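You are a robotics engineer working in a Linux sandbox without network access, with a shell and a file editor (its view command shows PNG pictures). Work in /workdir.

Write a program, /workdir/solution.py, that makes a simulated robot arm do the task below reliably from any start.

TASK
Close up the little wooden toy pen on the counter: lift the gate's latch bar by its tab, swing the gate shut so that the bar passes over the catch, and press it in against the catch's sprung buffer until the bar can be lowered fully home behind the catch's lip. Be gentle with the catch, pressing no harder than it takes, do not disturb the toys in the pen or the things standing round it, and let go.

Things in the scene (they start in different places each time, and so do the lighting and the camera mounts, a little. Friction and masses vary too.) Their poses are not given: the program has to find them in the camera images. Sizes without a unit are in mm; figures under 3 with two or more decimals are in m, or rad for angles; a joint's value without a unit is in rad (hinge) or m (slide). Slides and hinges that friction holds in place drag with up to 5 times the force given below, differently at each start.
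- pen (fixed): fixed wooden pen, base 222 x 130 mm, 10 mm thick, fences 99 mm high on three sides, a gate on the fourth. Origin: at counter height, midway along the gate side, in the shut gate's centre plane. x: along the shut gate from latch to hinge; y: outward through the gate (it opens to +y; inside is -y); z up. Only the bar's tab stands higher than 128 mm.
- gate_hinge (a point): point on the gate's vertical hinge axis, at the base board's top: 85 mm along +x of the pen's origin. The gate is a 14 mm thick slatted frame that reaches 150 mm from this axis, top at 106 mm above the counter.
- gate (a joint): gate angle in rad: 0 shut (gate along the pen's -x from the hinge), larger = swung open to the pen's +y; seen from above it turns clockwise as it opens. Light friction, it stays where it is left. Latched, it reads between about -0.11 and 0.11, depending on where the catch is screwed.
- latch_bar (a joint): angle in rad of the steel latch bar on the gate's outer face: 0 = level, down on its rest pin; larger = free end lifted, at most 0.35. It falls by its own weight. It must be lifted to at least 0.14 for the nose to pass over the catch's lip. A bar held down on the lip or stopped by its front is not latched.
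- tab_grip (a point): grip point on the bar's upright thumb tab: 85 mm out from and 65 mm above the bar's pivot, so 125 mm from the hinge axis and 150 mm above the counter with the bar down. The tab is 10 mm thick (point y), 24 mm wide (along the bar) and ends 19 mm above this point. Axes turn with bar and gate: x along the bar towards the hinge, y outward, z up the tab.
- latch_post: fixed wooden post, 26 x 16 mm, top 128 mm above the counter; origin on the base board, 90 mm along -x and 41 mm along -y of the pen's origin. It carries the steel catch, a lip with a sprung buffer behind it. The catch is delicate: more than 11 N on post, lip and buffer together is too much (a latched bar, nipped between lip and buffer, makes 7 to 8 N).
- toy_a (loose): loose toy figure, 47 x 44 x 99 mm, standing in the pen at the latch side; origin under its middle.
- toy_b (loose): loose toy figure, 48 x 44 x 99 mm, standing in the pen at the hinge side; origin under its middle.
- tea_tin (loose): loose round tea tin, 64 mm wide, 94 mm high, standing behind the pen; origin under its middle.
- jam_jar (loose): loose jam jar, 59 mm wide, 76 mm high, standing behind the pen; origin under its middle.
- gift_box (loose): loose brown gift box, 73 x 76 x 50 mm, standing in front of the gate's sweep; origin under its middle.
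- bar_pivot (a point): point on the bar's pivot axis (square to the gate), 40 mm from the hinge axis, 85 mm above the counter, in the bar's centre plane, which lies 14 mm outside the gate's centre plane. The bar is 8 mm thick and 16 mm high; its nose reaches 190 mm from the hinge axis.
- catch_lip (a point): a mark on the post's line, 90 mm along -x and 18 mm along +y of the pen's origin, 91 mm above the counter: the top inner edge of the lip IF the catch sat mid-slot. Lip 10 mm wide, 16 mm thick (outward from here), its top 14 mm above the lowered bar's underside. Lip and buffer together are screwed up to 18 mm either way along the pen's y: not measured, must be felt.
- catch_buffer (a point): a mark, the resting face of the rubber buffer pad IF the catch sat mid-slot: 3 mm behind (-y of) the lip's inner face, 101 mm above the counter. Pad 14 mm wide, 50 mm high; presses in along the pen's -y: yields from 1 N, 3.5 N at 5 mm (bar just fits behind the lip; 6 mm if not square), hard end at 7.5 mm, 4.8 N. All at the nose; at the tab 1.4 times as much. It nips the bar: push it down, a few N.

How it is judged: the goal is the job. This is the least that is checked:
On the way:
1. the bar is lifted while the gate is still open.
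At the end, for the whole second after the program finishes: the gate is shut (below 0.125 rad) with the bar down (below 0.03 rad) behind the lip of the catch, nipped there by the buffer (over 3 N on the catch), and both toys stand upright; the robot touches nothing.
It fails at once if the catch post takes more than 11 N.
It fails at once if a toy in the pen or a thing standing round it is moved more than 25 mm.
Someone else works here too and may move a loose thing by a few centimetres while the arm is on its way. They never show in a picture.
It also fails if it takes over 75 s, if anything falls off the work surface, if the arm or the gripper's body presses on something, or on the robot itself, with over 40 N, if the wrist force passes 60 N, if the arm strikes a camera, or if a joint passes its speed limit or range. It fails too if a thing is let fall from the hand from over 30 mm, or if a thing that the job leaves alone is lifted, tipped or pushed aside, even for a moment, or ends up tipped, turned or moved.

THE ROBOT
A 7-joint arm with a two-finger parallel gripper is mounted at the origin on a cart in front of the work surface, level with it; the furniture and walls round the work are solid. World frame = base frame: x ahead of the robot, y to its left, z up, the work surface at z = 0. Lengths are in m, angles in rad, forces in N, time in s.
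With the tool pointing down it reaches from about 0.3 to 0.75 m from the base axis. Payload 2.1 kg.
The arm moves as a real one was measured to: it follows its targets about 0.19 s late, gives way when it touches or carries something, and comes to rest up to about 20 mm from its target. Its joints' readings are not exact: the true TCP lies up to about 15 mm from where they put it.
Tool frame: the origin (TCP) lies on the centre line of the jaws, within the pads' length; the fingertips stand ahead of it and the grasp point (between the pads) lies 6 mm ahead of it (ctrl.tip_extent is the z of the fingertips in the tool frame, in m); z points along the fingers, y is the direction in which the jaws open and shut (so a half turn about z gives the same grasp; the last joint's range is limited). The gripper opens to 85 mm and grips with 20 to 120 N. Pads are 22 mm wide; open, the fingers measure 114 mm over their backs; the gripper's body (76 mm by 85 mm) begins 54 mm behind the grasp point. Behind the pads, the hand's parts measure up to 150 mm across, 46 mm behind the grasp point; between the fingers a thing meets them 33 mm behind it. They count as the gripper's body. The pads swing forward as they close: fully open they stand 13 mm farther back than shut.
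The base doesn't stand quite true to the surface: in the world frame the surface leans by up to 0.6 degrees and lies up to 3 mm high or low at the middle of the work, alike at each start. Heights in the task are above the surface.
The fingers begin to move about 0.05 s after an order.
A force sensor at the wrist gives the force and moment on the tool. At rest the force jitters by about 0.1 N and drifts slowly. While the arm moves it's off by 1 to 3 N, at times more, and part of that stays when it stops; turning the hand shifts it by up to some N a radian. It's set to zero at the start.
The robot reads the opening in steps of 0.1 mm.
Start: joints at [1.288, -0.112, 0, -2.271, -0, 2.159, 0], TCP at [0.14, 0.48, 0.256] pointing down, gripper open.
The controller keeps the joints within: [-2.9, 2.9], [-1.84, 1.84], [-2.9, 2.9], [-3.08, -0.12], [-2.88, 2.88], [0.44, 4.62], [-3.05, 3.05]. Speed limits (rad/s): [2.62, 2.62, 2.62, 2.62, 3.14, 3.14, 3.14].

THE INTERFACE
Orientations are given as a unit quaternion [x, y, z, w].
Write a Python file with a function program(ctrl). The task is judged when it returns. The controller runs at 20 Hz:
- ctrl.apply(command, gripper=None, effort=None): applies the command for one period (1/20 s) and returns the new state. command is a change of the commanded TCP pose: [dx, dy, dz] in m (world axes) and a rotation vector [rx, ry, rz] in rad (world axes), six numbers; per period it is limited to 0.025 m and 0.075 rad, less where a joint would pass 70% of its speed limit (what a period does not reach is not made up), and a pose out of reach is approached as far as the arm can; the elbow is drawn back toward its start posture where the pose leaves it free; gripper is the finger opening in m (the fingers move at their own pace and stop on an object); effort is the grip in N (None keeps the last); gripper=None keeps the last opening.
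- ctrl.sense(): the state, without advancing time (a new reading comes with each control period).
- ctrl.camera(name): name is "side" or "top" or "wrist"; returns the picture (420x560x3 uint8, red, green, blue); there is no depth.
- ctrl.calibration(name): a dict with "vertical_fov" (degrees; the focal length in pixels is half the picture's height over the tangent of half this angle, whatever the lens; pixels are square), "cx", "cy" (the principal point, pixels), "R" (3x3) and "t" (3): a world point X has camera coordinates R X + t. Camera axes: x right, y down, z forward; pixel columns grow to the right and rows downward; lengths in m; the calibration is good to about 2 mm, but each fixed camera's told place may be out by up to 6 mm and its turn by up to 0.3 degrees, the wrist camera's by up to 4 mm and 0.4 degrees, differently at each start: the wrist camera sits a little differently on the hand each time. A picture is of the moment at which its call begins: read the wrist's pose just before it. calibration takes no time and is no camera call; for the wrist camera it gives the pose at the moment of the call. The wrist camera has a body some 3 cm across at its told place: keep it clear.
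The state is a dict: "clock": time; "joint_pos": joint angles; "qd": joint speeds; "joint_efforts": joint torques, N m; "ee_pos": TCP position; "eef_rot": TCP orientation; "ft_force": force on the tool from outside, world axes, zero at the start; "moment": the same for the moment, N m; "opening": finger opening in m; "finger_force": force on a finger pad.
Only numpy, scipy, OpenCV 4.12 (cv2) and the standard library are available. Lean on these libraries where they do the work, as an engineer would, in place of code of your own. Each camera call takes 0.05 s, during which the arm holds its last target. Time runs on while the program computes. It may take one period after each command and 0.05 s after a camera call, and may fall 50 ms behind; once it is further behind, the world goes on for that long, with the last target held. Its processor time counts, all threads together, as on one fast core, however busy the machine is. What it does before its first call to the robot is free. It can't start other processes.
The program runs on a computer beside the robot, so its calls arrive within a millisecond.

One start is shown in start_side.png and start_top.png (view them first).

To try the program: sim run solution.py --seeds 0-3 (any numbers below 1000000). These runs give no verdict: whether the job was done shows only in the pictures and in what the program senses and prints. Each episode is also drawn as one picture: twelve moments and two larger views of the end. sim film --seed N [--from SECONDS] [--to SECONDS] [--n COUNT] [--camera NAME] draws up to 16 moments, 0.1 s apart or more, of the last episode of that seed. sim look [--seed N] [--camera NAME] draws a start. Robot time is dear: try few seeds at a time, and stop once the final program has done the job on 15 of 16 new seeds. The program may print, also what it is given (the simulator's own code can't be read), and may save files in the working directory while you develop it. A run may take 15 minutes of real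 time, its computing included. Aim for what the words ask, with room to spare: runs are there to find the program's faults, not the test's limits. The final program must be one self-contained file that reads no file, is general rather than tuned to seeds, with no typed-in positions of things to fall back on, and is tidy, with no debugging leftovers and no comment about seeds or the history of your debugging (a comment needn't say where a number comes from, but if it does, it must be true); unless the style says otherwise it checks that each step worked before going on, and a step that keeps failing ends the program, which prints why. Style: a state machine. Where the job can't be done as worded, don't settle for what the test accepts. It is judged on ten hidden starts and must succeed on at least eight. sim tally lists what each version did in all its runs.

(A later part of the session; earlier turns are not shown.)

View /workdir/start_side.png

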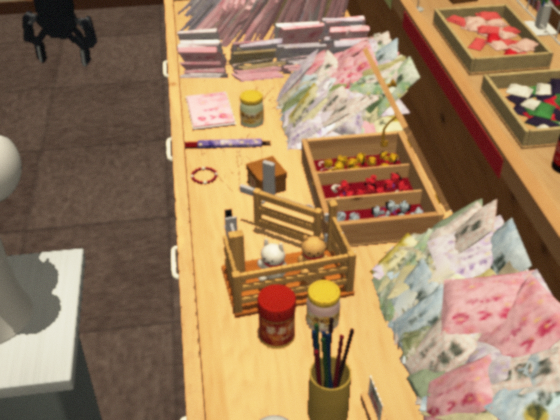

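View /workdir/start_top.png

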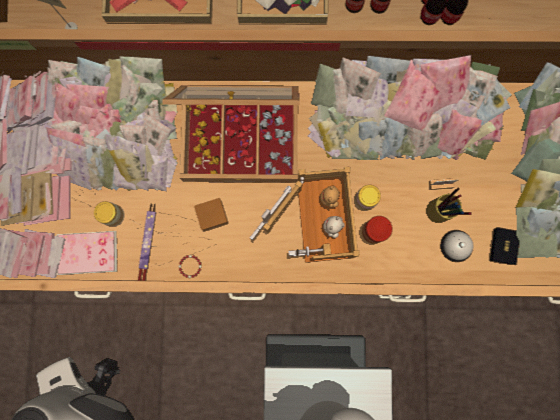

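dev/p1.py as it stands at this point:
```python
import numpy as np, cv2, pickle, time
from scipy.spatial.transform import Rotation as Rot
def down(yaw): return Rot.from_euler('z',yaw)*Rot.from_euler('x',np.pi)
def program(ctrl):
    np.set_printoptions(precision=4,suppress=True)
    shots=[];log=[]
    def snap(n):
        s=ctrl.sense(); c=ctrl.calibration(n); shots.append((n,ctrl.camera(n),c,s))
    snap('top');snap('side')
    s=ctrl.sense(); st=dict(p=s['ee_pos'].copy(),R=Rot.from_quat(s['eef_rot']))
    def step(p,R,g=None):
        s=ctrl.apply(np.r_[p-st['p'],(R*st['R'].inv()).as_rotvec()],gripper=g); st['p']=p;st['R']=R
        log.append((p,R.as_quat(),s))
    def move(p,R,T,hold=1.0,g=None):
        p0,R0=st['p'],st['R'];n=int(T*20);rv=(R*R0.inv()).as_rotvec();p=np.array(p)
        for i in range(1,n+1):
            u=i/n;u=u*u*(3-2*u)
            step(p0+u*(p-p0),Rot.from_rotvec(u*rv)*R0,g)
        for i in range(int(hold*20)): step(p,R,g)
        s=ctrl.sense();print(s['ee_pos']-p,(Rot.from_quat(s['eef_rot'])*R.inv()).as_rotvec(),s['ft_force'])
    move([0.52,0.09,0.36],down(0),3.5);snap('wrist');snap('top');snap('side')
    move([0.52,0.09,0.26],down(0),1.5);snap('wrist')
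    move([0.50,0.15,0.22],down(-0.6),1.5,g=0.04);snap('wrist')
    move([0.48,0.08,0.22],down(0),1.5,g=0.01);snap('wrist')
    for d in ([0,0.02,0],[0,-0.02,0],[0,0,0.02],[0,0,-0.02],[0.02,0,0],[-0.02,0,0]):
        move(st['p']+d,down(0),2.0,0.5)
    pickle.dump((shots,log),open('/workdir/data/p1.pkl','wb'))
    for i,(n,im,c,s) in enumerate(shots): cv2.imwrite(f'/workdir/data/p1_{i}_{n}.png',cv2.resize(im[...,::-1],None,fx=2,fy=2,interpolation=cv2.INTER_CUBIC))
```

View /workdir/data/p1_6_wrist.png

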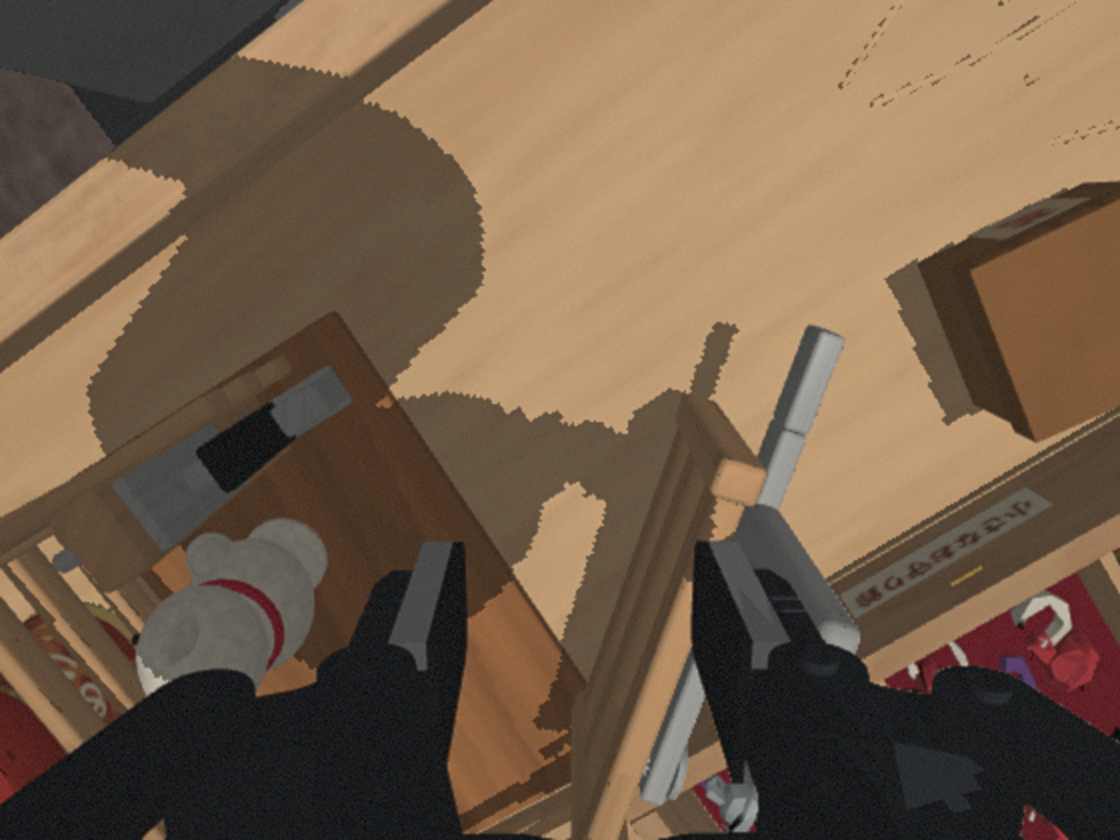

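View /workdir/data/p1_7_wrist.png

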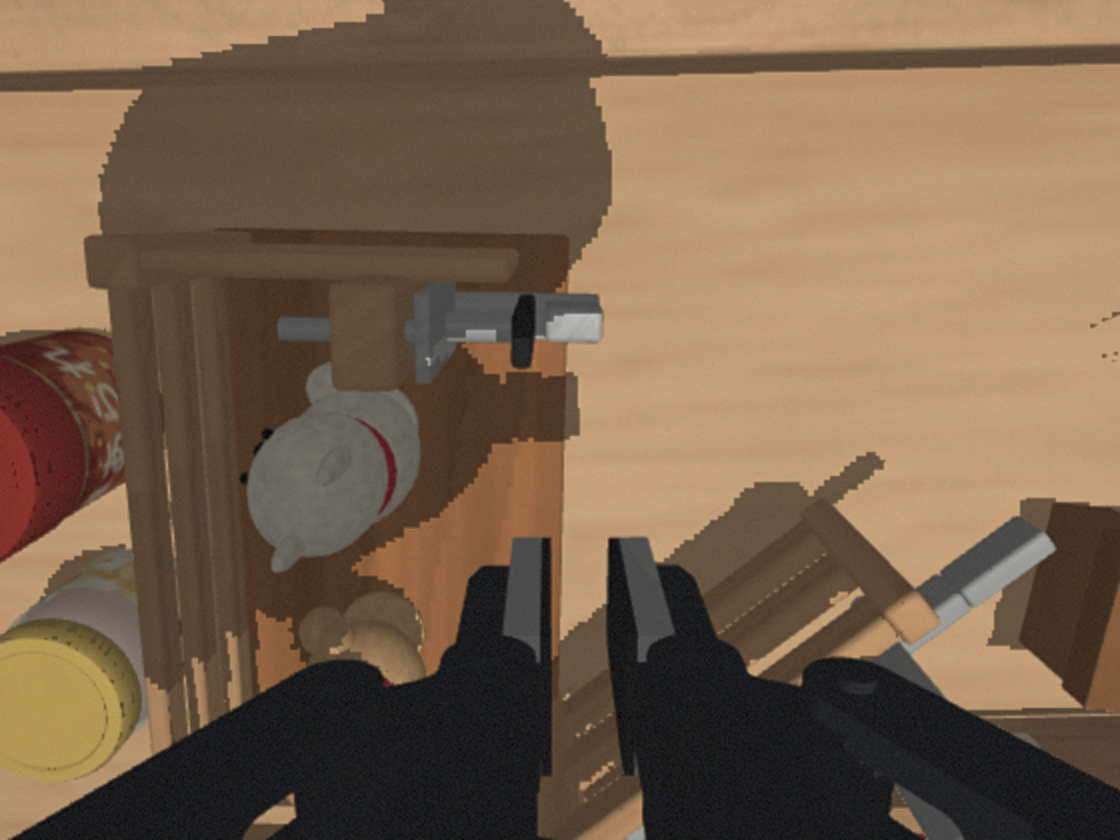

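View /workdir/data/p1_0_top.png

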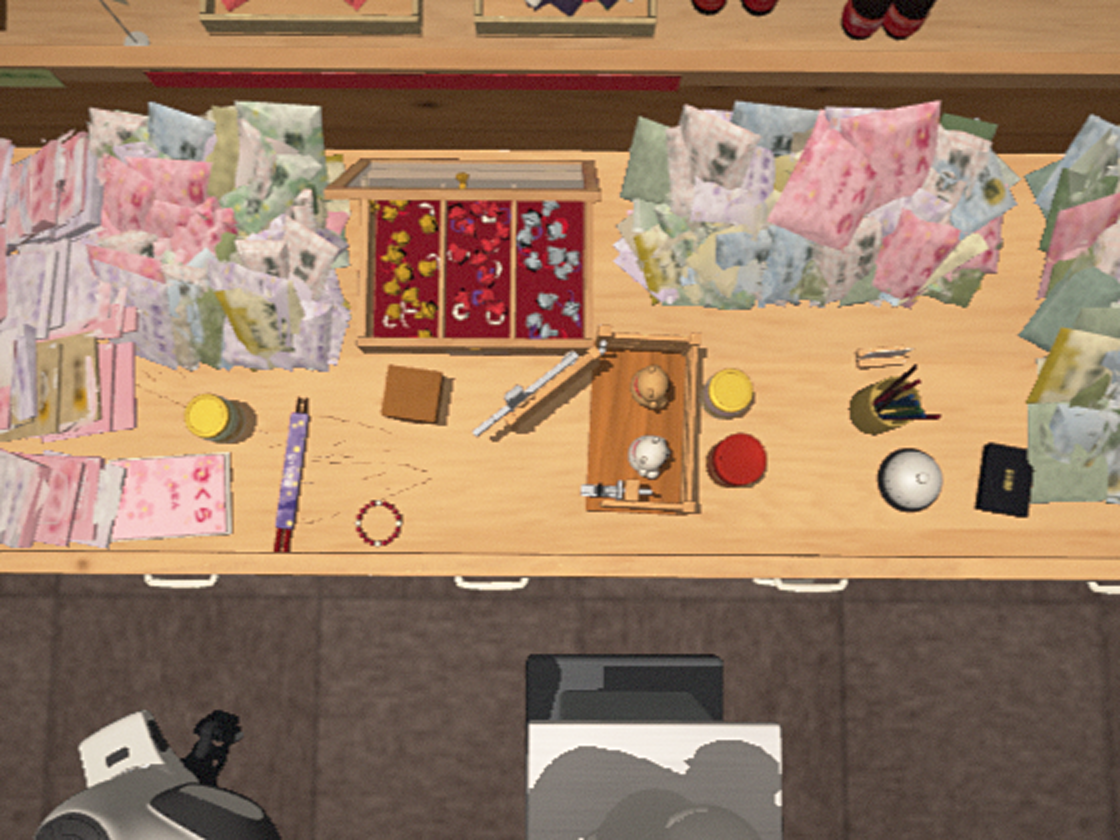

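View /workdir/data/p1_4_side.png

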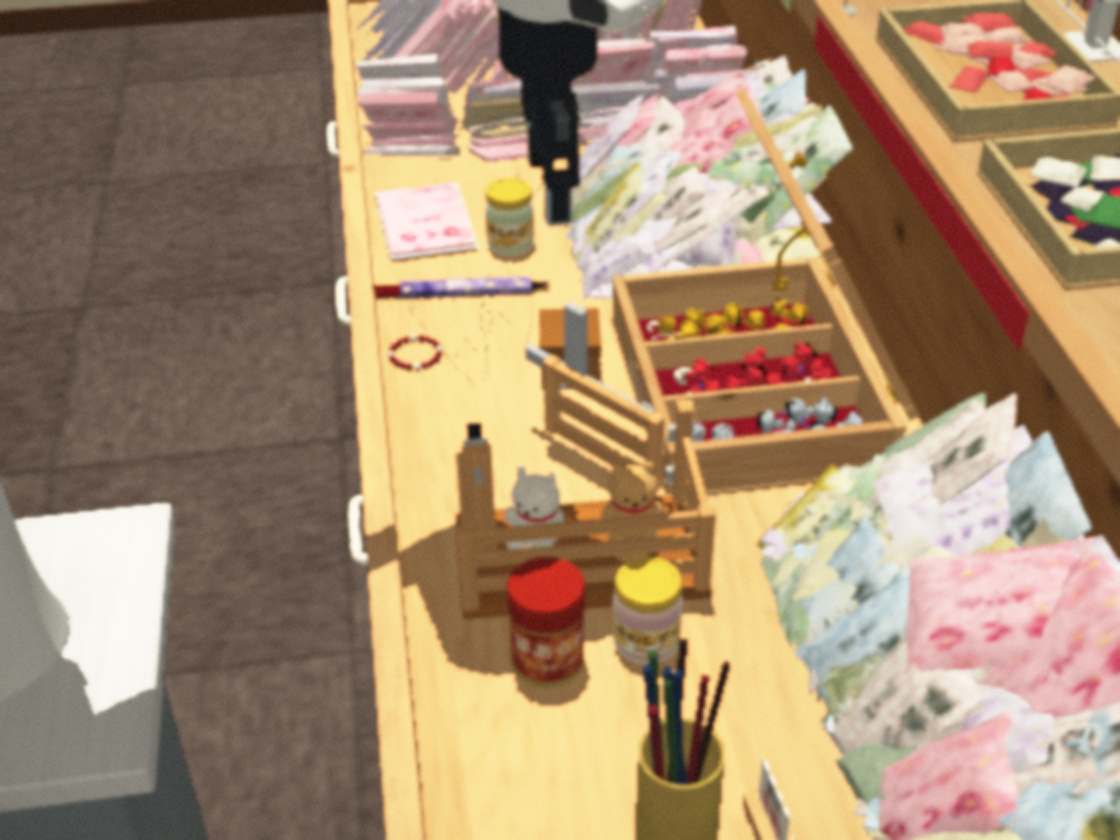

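```bash
cd /workdir; cat > dev/plot.py <<'E'
import numpy as np, cv2
COL=[(0,0,220),(0,160,0),(220,0,0),(0,140,220),(160,0,160),(120,120,0)]
def plot(path,t,panels,W=1400,H=200):
    out=[]
    for name,Y in panels:
        Y=np.asarray(Y,float).reshape(len(t),-1); im=np.full((H,W,3),255,np.uint8)
        lo,hi=np.nanmin(Y),np.nanmax(Y); hi+=1e-9
        fx=lambda x:60+(x-t[0])/(t[-1]-t[0])*(W-70); fy=lambda y:H-15-(y-lo)/(hi-lo)*(H-30)
        st=10**np.floor(np.log10((hi-lo)/3)); st*= 1 if (hi-lo)/st<9 else (2 if (hi-lo)/st<18 else 5)
        for v in np.arange(np.ceil(lo/st)*st,hi,st):
            cv2.line(im,(60,int(fy(v))),(W,int(fy(v))),(225,)*3); cv2.putText(im,f'{v:.4g}' if abs(v)>1e-9 else '0',(2,int(fy(v))+4),0,0.4,(0,0,0))
        for v in np.arange(np.ceil(t[0]),t[-1],1 if t[-1]-t[0]<35 else 2):
            cv2.line(im,(int(fx(v)),0),(int(fx(v)),H-12),(225,)*3); cv2.putText(im,f'{v:.0f}',(int(fx(v))-6,H-2),0,0.35,(0,0,0))
        for k in range(Y.shape[1]):
            ok=np.isfinite(Y[:,k])
            cv2.polylines(im,[np.c_[fx(t[ok]),fy(Y[ok,k])].round().astype(np.int32)],False,COL[k%6],1,cv2.LINE_AA)
        cv2.putText(im,name,(70,14),0,0.5,(0,0,0)); out.append(im)
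    cv2.imwrite(path,np.vstack(out))
E
cat > dev/a1.py <<'E'
import pickle,numpy as np,sys
from plot import plot
from scipy.spatial.transform import Rotation as Rot
shots,log=pickle.load(open('data/p1.pkl','rb'))
t=np.array([l[2]['clock'] for l in log]);P=np.array([l[0] for l in log]);X=np.array([l[2]['ee_pos'] for l in log])
E=(Rot.from_quat([l[2]['eef_rot'] for l in log])*Rot.from_quat([l[1] for l in log]).inv()).as_rotvec()
F=np.array([l[2]['ft_force'] for l in log]);M=np.array([l[2]['moment'] for l in log])
k=t>11.5
plot('data/plot.png',t[k],[('cmd,pos mm',np.c_[X-P[-1],P-P[-1]][k]*1e3),('err',(X-P)[k]*1e3),('rot err',E[k]),('F',(F-F[-1])[k]),('M',(M-M[-1])[k])])
for n,im,c,s in shots:
    if n=='wrist':
        R=Rot.from_quat(s['eef_rot']).as_matrix(); print(R.T@(-c['R'].T@c['t']-s['ee_pos']), Rot.from_matrix(R.T@c['R'].T).as_rotvec(), s['opening'])
E
python3 dev/a1.py
```

View /workdir/data/plot.png

```text
[-0.06681993  0.0038002  -0.11860971] [-0.21113657  0.21238538 -1.55979897] 0.085405
[-0.06681445  0.00380903 -0.11861143] [-0.21115697  0.21239373 -1.55977996] 0.085405
[-0.06681697  0.00379491 -0.11862053] [-0.21112748  0.21241561 -1.55978402] 0.04002
[-0.06682372  0.00379777 -0.11859796] [-0.21112012  0.21236422 -1.55980097] 0.010005
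```

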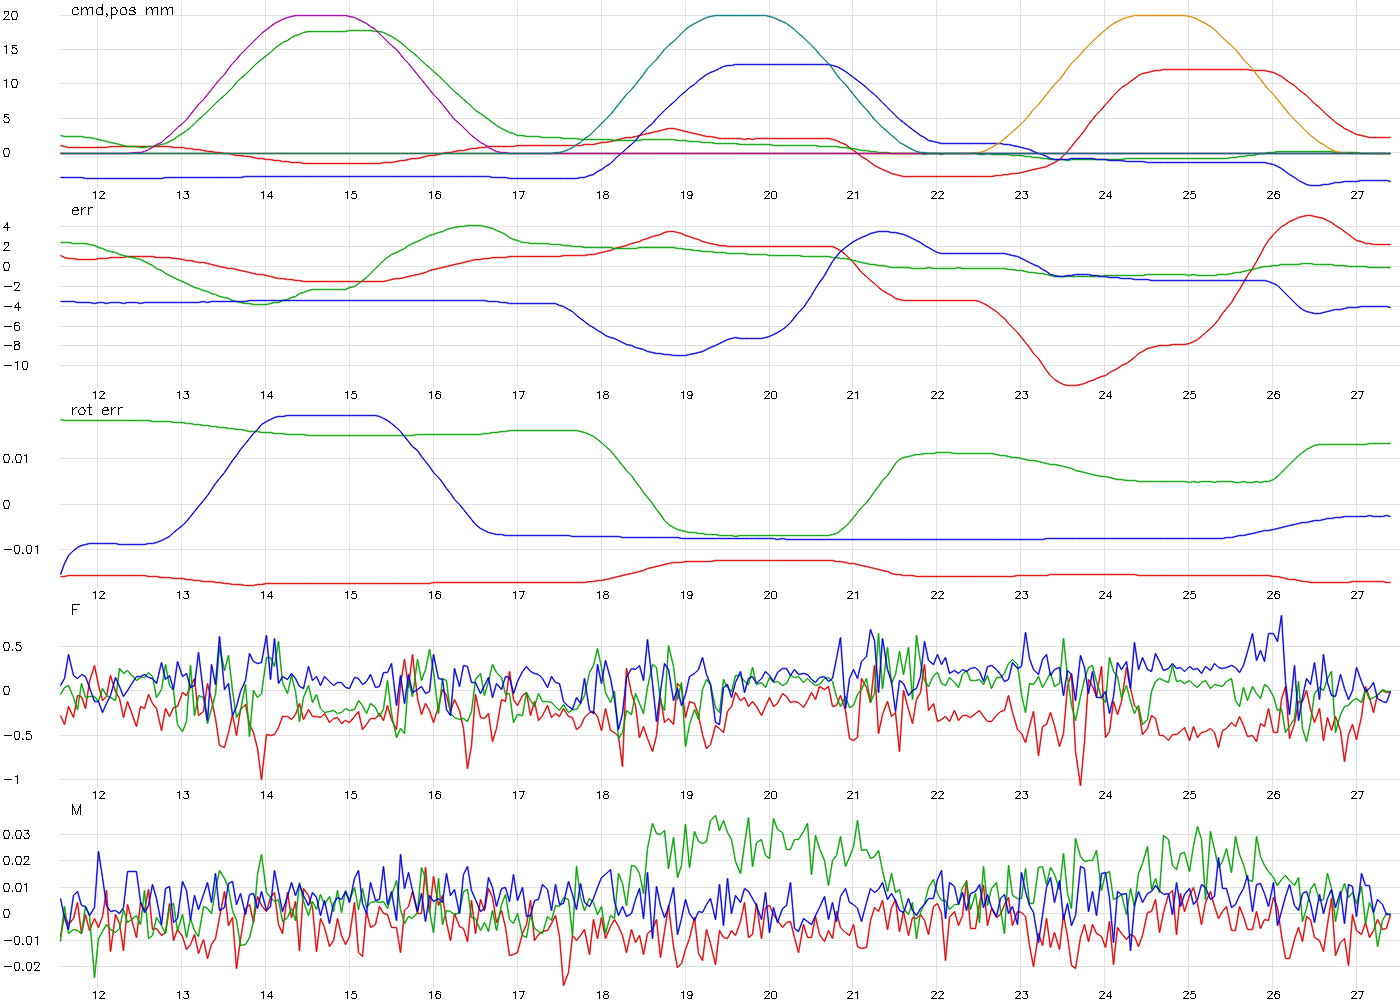

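```bash
cd /workdir; cat > dev/p2.py <<'E'
import numpy as np, pickle, os
def program(ctrl):
    d={n:(ctrl.camera(n),ctrl.calibration(n)) for n in ('top','side')}
    k=len([f for f in os.listdir('/workdir/data') if f.startswith('top_')])
    pickle.dump(d,open('/workdir/data/top_%d.pkl'%int(abs(d['top'][1]['t'][0])*1e7),'wb'))
E
sim run dev/p2.py --seeds 0-11 | grep -v peaks
cat > dev/a2.py <<'E'
import pickle,glob,numpy as np,cv2
T=[];C=[];S=[]
for f in sorted(glob.glob('data/top_*.pkl')):
    im,c=pickle.load(open(f,'rb'))['top']; 
    f_=210/np.tan(np.radians(c['vertical_fov']/2)); q=c['R']@[0.52,0.05,0]+c['t']; u,v=int(q[0]/q[2]*f_+c['cx']),int(q[1]/q[2]*f_+c['cy'])
    cr=im[v-70:v+70,u-95:u+95]; T.append(cv2.resize(cr[...,::-1],None,fx=2,fy=2,interpolation=cv2.INTER_CUBIC))
    x=cr.astype(float)+5; C.append(cv2.resize(np.clip(np.dstack([(x[...,2]/x[...,0]-0.5)*500,(x[...,2]/x[...,0]-0.5)*500,(0.8-x[...,1]/x[...,0])*1200]),0,255).astype(np.uint8),None,fx=2,fy=2))
g=lambda L:np.vstack([np.hstack(L[i:i+4]) for i in range(0,12,4)])
cv2.imwrite('data/m1.png',g(T));cv2.imwrite('data/m2.png',g(C))
shots,log=pickle.load(open('data/p1.pkl','rb'))
L=[]
for n,im,c,s in shots:
    if n=='wrist':
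        x=im.astype(float)+3;L.append(np.clip((x[...,2]/x[...,0]-0.3)*280,0,255).astype(np.uint8))
cv2.imwrite('data/m3.png',np.vstack([np.hstack(L[:2]),np.hstack(L[2:])]))
E
python3 dev/a2.py
```

View /workdir/data/m1.png

View /workdir/data/m2.png

View /workdir/data/m3.png

```text
seed 0: ran (1.4 s)
seed 1: ran (1.4 s)
seed 2: ran (1.4 s)
seed 3: ran (1.4 s)
seed 4: ran (1.4 s)
seed 5: ran (1.4 s)
seed 6: ran (1.4 s)
seed 7: ran (1.4 s)
seed 8: ran (1.4 s)
seed 9: ran (1.4 s)
seed 10: ran (1.4 s)
seed 11: ran (1.4 s)
12 run
```

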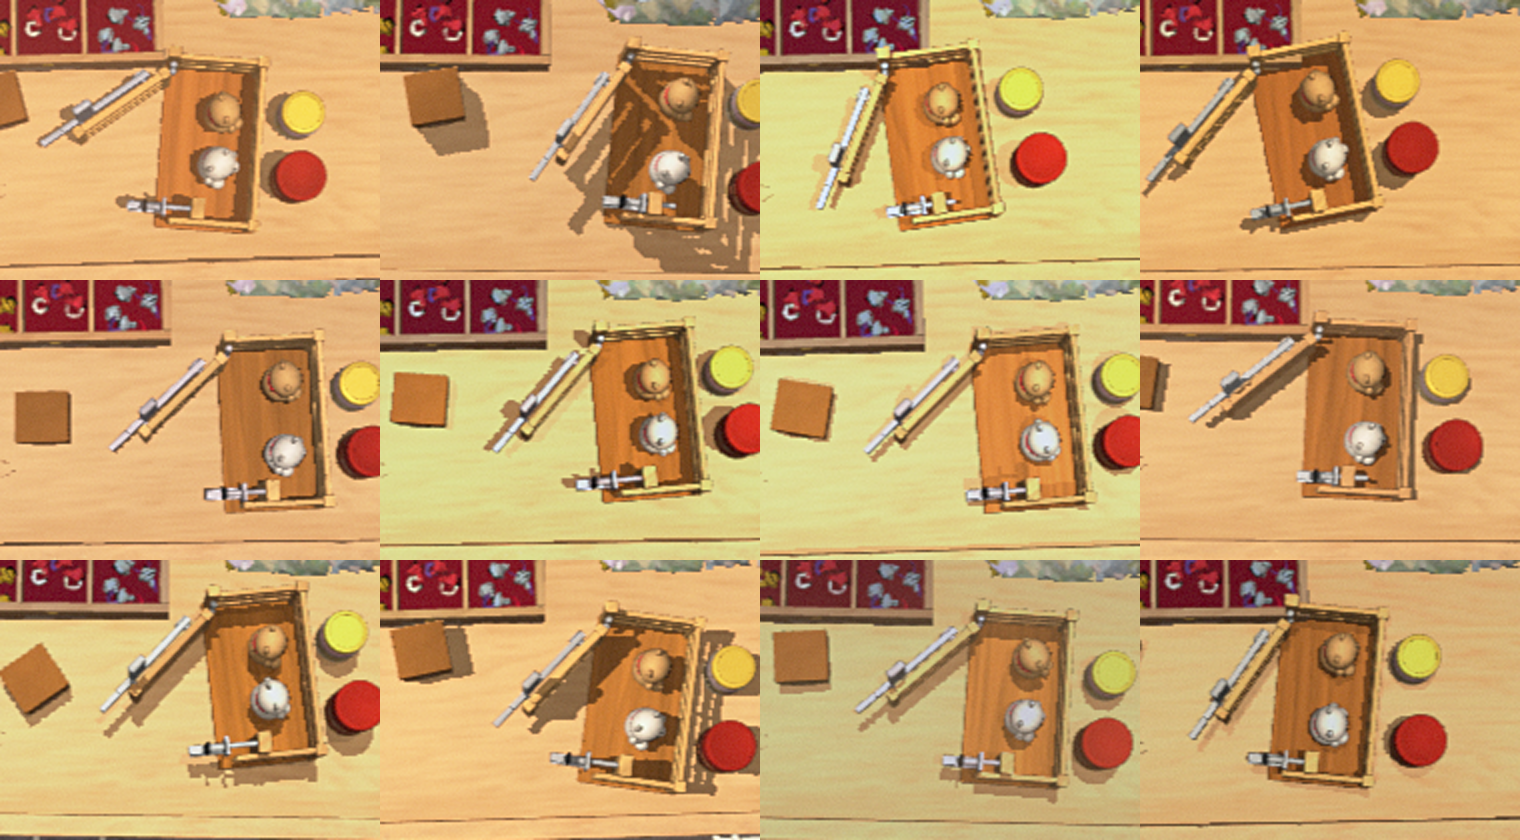

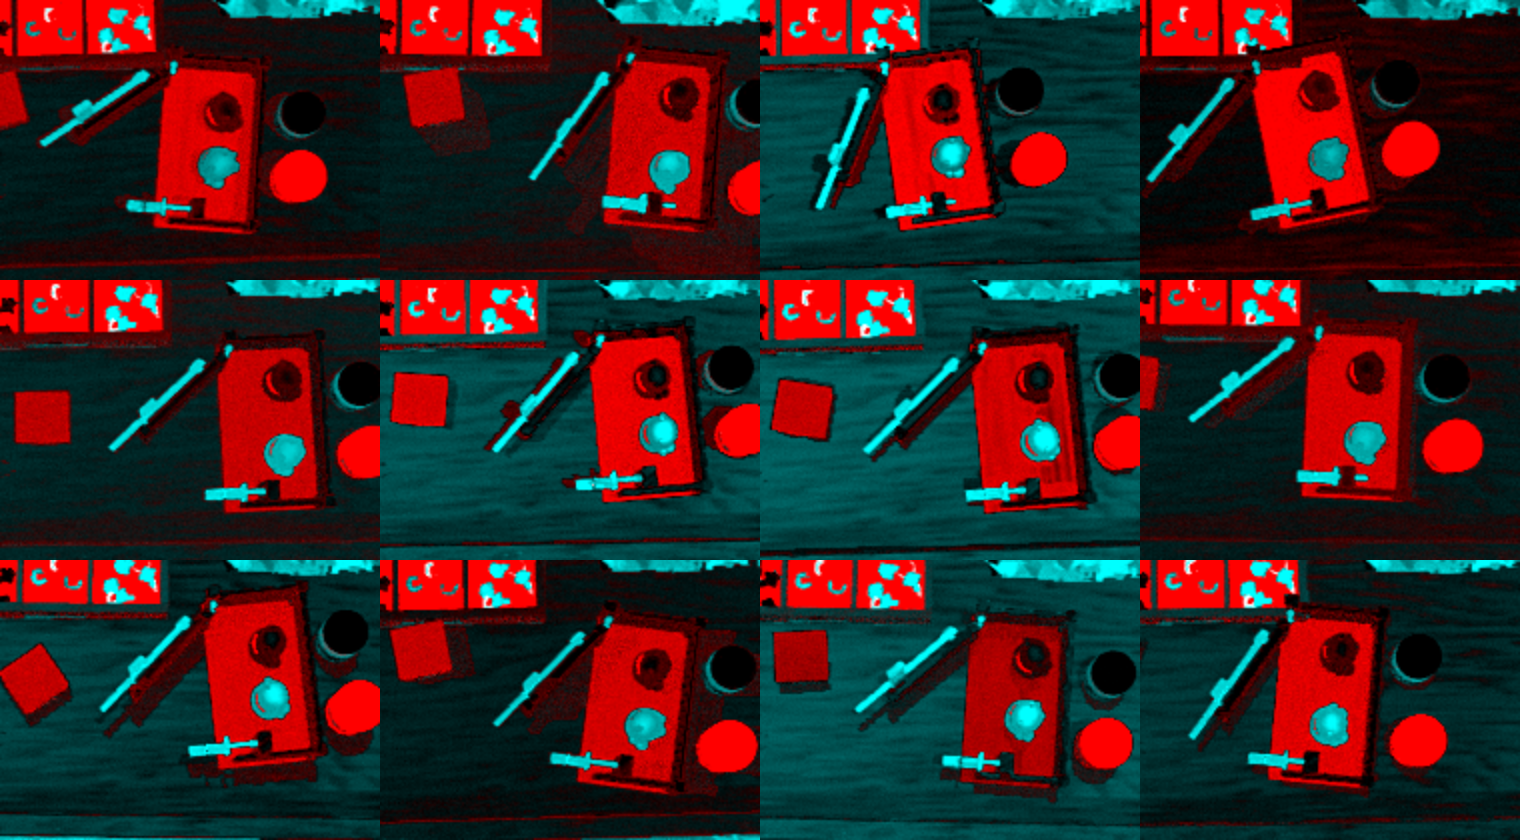

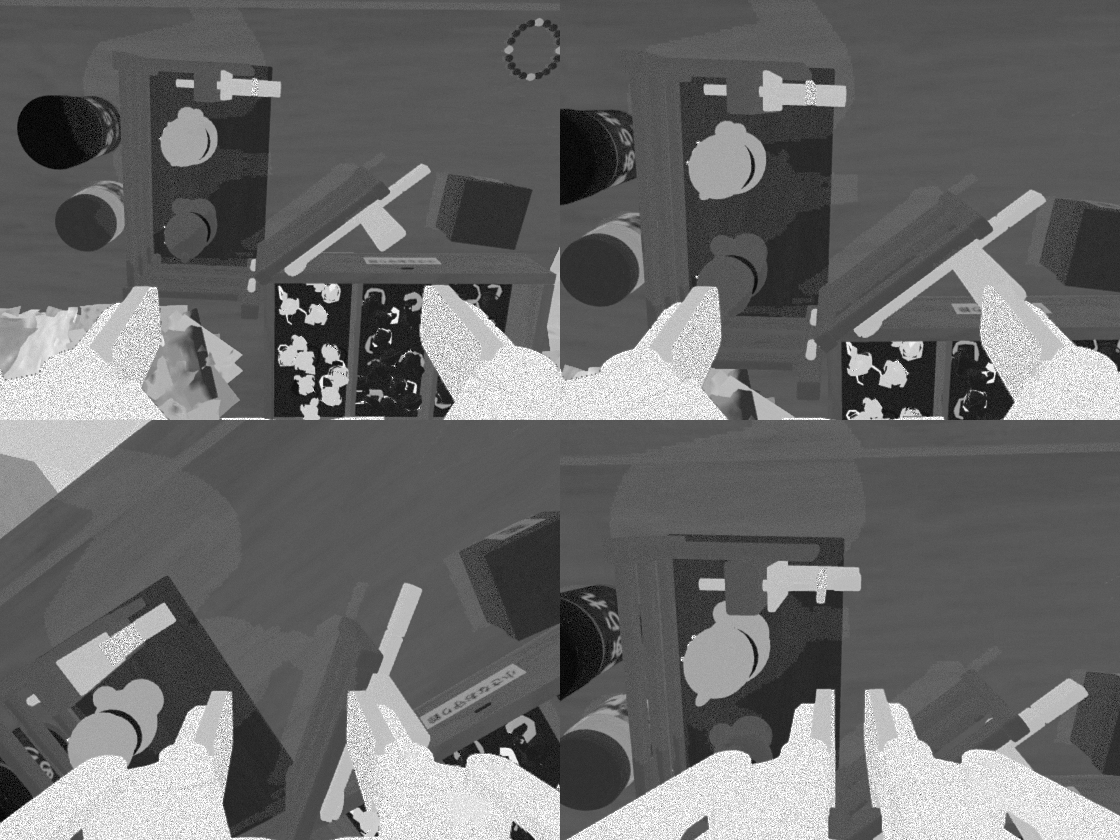

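```bash
cd /workdir; cat > dev/vision.py <<'E'
"""Close and latch the gate of the toy pen.

The top camera finds the pen and the wrist camera measures the latch bar. The hand then
holds the bar's tab and follows the mechanism's two joints (gate swing, bar lift). The
catch is found and pressed by feel, from the wrist wrench resolved about those two joints.
"""
from dataclasses import dataclass, replace
from itertools import product

import cv2
import numpy as np
from scipy import ndimage, optimize
from scipy.spatial.transform import Rotation

# ---------------------------------------------------------------- geometry (m, rad)
# Pen and gate frames: origin on the hinge axis at counter height, x from latch to hinge,
# y outward. Bar frame: origin at the bar's pivot, axes as the gate's when the bar is down.
PIVOT = np.array([-0.040, 0.014, 0.085])        # in the gate frame
TAB_GRIP = np.array([-0.085, 0.0, 0.065])       # in the bar frame
TAB_THICKNESS = 0.010
CATCH_FROM_HINGE = 0.175
CATCH_FROM_PIVOT = 0.135
BAR_BOXES = [np.array(list(product(*sides))) for sides in (
    [(-0.150, 0.008), (-0.004, 0.004), (-0.008, 0.008)],     # bar
    [(-0.097, -0.073), (-0.005, 0.005), (0.0, 0.084)])]      # tab


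def turn(axis, angle):
    return Rotation.from_euler(axis, angle)


@dataclass(frozen=True)
class Pen:
    """Where the pen stands and how far its gate is open."""
    hinge: np.ndarray
    yaw: float
    gate: float

    def bar_frame(self, gate=None, lift=0.0):
        """World position of the pivot and orientation of the bar."""
        swing = turn("z", self.yaw - (self.gate if gate is None else gate))
        return self.hinge + swing.apply(PIVOT), swing * turn("y", lift)


# ---------------------------------------------------------------- vision
class View:
    """A picture as colour ratios, which shadows hardly change, and its camera."""

    def __init__(self, picture, calibration):
        red, green, blue = cv2.split(picture.astype(np.float32) + 3)
        self.steel = np.clip((blue / red - 0.72) / 0.24, 0, 1)
        self.board = np.clip((red / green - 1.1) / 0.6, 0, 1)
        self.R, self.t = np.asarray(calibration["R"]), np.asarray(calibration["t"])
        self.centre = np.array([calibration["cx"], calibration["cy"]])
        self.focal = picture.shape[0] / 2 / np.tan(np.radians(calibration["vertical_fov"]) / 2)

    def project(self, points):
        local = points @ self.R.T + self.t
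        return self.centre + self.focal * local[..., :2] / local[..., 2:]

    def sample(self, feature, points):
        pixels = self.project(points)
        return ndimage.map_coordinates(getattr(self, feature), [pixels[..., 1], pixels[..., 0]],
                                       order=1)


def template(height, plus, minus):
    """Sample points and zero-sum weights for rectangles (x0, x1, y0, y1) with/without a colour."""
    points, weights = [], []
    for sign, rectangles in ((1, plus), (-1, minus)):
        grid = [(x, y, height) for x0, x1, y0, y1 in rectangles
                for x in np.arange(x0, x1 + 1e-6, 0.003) for y in np.arange(y0, y1 + 1e-6, 0.003)]
        points += grid
        weights += [sign / len(grid)] * len(grid)
    return np.array(points), np.array(weights)


# (colour, turns with the gate, points, weights)
PEN_PARTS = [
    ("steel", True, *template(0.090, [(-0.188, -0.034, 0.0125, 0.0155)],
                              [(-0.188, -0.034, -0.004, 0.002), (-0.188, -0.145, 0.026, 0.032),
                               (-0.105, -0.034, 0.026, 0.032), (-0.212, -0.194, 0.008, 0.020),
                               (-0.026, -0.017, 0.014, 0.020)])),
    ("steel", False, *template(0.100, [(-0.178, -0.172, -0.020, 0.015)],
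                               [(-0.200, -0.191, -0.020, 0.015), (-0.159, -0.150, -0.020, 0.015)])),
    ("board", False, *template(0.010, [(-0.160, -0.020, -0.015, 0.009), (-0.160, 0.0, -0.090, -0.078)],
                               [(-0.190, -0.040, 0.015, 0.039), (-0.222, -0.204, -0.100, 0.010)])),
]


def pen_scores(view, pen):
    return np.array([weights @ view.sample(colour, pen.hinge + turn(
        "z", pen.yaw - pen.gate * on_gate).apply(points)) for colour, on_gate, points, weights in PEN_PARTS])


def find_pen(view):
    """Search the arm's reach for bar, catch and base board together. Returns pen and scores."""
    cell, half, turns = 0.003, 80, 72
    xs, ys = np.arange(0.15, 0.90, cell), np.arange(-0.55, 0.55, cell)
    headings = np.arange(turns) * 2 * np.pi / turns
    bar, fixed = np.zeros((2, turns, len(xs), len(ys)), np.float32)
    for colour, on_gate, points, weights in PEN_PARTS:
        plane = np.stack(np.meshgrid(xs, ys, points[0, 2], indexing="ij"), -1)[:, :, 0]
        plan = view.sample(colour, plane)
        for response, heading in zip(bar if on_gate else fixed, headings):
            cells = np.rint(turn("z", heading).apply(points)[:, :2] / cell).astype(int) + half
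            kernel = np.zeros((2 * half + 1,) * 2, np.float32)
            np.add.at(kernel, tuple(cells.T), weights)
            response += cv2.filter2D(plan, -1, kernel, borderType=cv2.BORDER_CONSTANT)
    openings = np.arange(turns // 4 + 2)
    total = fixed + np.array([bar[k - openings].max(0) for k in range(turns)])
    k, i, j = np.unravel_index(total.argmax(), total.shape)
    start = np.array([xs[i], ys[j], headings[k], headings[bar[k - openings, i, j].argmax()]])

    def pen_of(v):
        return Pen(np.array([v[0], v[1], 0.0]), (v[2] + np.pi) % (2 * np.pi) - np.pi, v[3])

    simplex = start + np.vstack([np.zeros(4), np.diag([cell, cell, 0.04, 0.04])])
    best = optimize.minimize(lambda v: -pen_scores(view, pen_of(v)).sum(), start, method="Nelder-Mead",
                             options=dict(initial_simplex=simplex, xatol=3e-4, fatol=1e-3))
    return pen_of(best.x), pen_scores(view, pen_of(best.x))


def bar_outlines(view, pen, lift=0.0):
    pivot, axes = pen.bar_frame(lift=lift)
    corners = [view.project(pivot + axes.apply(box)) for box in BAR_BOXES]
    return [c[cv2.convexHull(c.astype(np.float32), returnPoints=False)[:, 0]] for c in corners]


def outline_distance(outlines, pixels):
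    """Signed distance in pixels from the union of convex outlines, positive outside."""
    distances = []
    for corners in outlines:
        sides = np.roll(corners, -1, 0) - corners
        normals = sides[:, ::-1] * [1, -1] / np.linalg.norm(sides, axis=1, keepdims=True)
        distances.append((pixels @ normals.T - (corners * normals).sum(1)).max(1))
    return np.min(distances, 0)


def silhouette(view, pen, lift=0.0):
    mask = np.zeros(view.steel.shape, np.uint8)
    for corners in bar_outlines(view, pen, lift):
        cv2.fillConvexPoly(mask, np.rint(corners).astype(np.int32), 1)
    return mask


def steel_edges(view):
    smooth = cv2.GaussianBlur(view.steel, (0, 0), 0.7)
    fine = cv2.resize(smooth, None, fx=2, fy=2) > 0.5
    contours, _ = cv2.findContours(fine.astype(np.uint8), cv2.RETR_LIST, cv2.CHAIN_APPROX_NONE)
    return np.vstack([np.empty((0, 2))] + [c[::2, 0] for c in contours]) / 2 - 0.25


def centre_on_bar(view, pen, reach=80):
    """Slide the pen sideways until its bar lies on the best matching steel in the picture."""
    mask = silhouette(view, pen)
    rim = cv2.dilate(mask, np.ones((21, 21), np.uint8)) - mask
    pattern = (mask / max(mask.sum(), 1) - rim / max(rim.sum(), 1)).astype(np.float32)
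    padded = cv2.copyMakeBorder(view.steel, *[reach] * 4, cv2.BORDER_CONSTANT)
    shift = np.array(cv2.minMaxLoc(cv2.matchTemplate(padded, pattern, cv2.TM_CCORR))[3]) - reach
    middle = pen.bar_frame()[0] + pen.bar_frame()[1].apply([TAB_GRIP[0], 0, 0])
    wanted = view.project(middle) + shift
    step = optimize.least_squares(lambda d: view.project(middle + [*d, 0]) - wanted, [0, 0]).x
    return replace(pen, hinge=pen.hinge + [*step, 0])


def fit_bar(views, pen):
    """Fit hinge position and gate angle to the bar's outline. Returns pen and share of outline seen."""
    edges = [steel_edges(view) for view in views]

    def moved(v):
        return replace(pen, hinge=pen.hinge + v[:3], gate=pen.gate + v[3])

    def residuals(v, pixels):
        return np.concatenate([outline_distance(bar_outlines(view, moved(v)), p)
                               for view, p in zip(views, pixels)] + [[v[2] / 0.005]])

    def near(v, band):
        return [e[np.abs(outline_distance(bar_outlines(view, moved(v)), e)) < band]
                for view, e in zip(views, edges)]

    v = np.zeros(4)
    for band in (20, 12, 6, 3):
        v = optimize.least_squares(residuals, v, args=(near(v, band),), loss="cauchy", f_scale=band / 3,
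                                   x_scale=[1e-3, 1e-3, 1e-3, 1e-2], max_nfev=15).x
    seen = []
    for view, pixels in zip(views, near(v, 2.5)):
        contours, _ = cv2.findContours(silhouette(view, moved(v)), cv2.RETR_EXTERNAL, cv2.CHAIN_APPROX_NONE)
        seen.append(len(pixels) / max(sum(map(len, contours)), 1))
    return moved(v), min(seen)
E
cat > dev/a3.py <<'E'
import pickle,glob,time
from vision import *
np.set_printoptions(precision=4,suppress=True)
T=[]
for f in sorted(glob.glob('data/top_*.pkl')):
    im,c=pickle.load(open(f,'rb'))['top']; v=View(im,c);t=time.process_time();pen,sc=find_pen(v);print(pen,sc,time.process_time()-t)
    big=cv2.resize(im[...,::-1],None,fx=3,fy=3,interpolation=cv2.INTER_CUBIC)
    for col,g,p,w in PEN_PARTS:
        for q,ww in zip(v.project(pen.hinge+turn('z',pen.yaw-g*pen.gate).apply(p))*3+1,w): big[int(q[1]),int(q[0])]=(0,255,0) if ww>0 else (255,0,0)
    u,vv=(v.project(pen.hinge+[-0.09,0.02,0])*3).astype(int);T.append(big[vv-160:vv+160,u-190:u+190])
cv2.imwrite('data/m1.png',np.vstack([np.hstack(T[i:i+4]) for i in range(0,12,4)]))
shots,log=pickle.load(open('data/p1.pkl','rb'))
pen,_=find_pen(View(*shots[0][1:3]));print(pen)
W=[s for s in shots if s[0]=='wrist'];V=[View(*s[1:3]) for s in W]
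p=centre_on_bar(V[0],pen);print(p)
for v in V: print(fit_bar([v],p))
t=time.process_time();p,s=fit_bar(V[:3],p);print(p,s,time.process_time()-t)
L=[]
for w,v in zip(W,V):
    big=cv2.resize(w[1][...,::-1],None,fx=1.5,fy=1.5,interpolation=cv2.INTER_CUBIC)
    for o in bar_outlines(v,p): cv2.polylines(big,[np.rint((o*1.5+.25)*16).astype(np.int32)],True,(0,255,0),1,cv2.LINE_AA,4)
    for X in ([[-0.196,0.012,0.01],[0.026,0.012,0.01],[0.026,-0.118,0.01],[-0.196,-0.118,0.01]],[[-0.188,-0.033,0.128],[-0.162,-0.033,0.128],[-0.162,-0.049,0.128],[-0.188,-0.049,0.128]]):
        o=v.project(p.hinge+turn('z',p.yaw).apply(X));cv2.polylines(big,[np.rint(o*1.5).astype(np.int32)],True,(255,0,0),1)
    L.append(big)
cv2.imwrite('data/m3.png',np.vstack([np.hstack(L[:2]),np.hstack(L[2:])]))
E
python3 dev/a3.py
```

View /workdir/data/m1.png

View /workdir/data/m3.png

```text
Traceback (most recent call last):
  File "/workdir/dev/a3.py", line 6, in <module>
    im,c=pickle.load(open(f,'rb'))['top']; v=View(im,c);t=time.process_time();pen,sc=find_pen(v);print(pen,sc,time.process_time()-t)
                                                                                     ~~~~~~~~^^^
  File "/workdir/dev/vision.py", line 108, in find_pen
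    np.add.at(kernel, tuple(cells.T), weights)
    ~~~~~~~~~^^^^^^^^^^^^^^^^^^^^^^^^^^^^^^^^^
IndexError: index 161 is out of bounds for axis 0 with size 161
```

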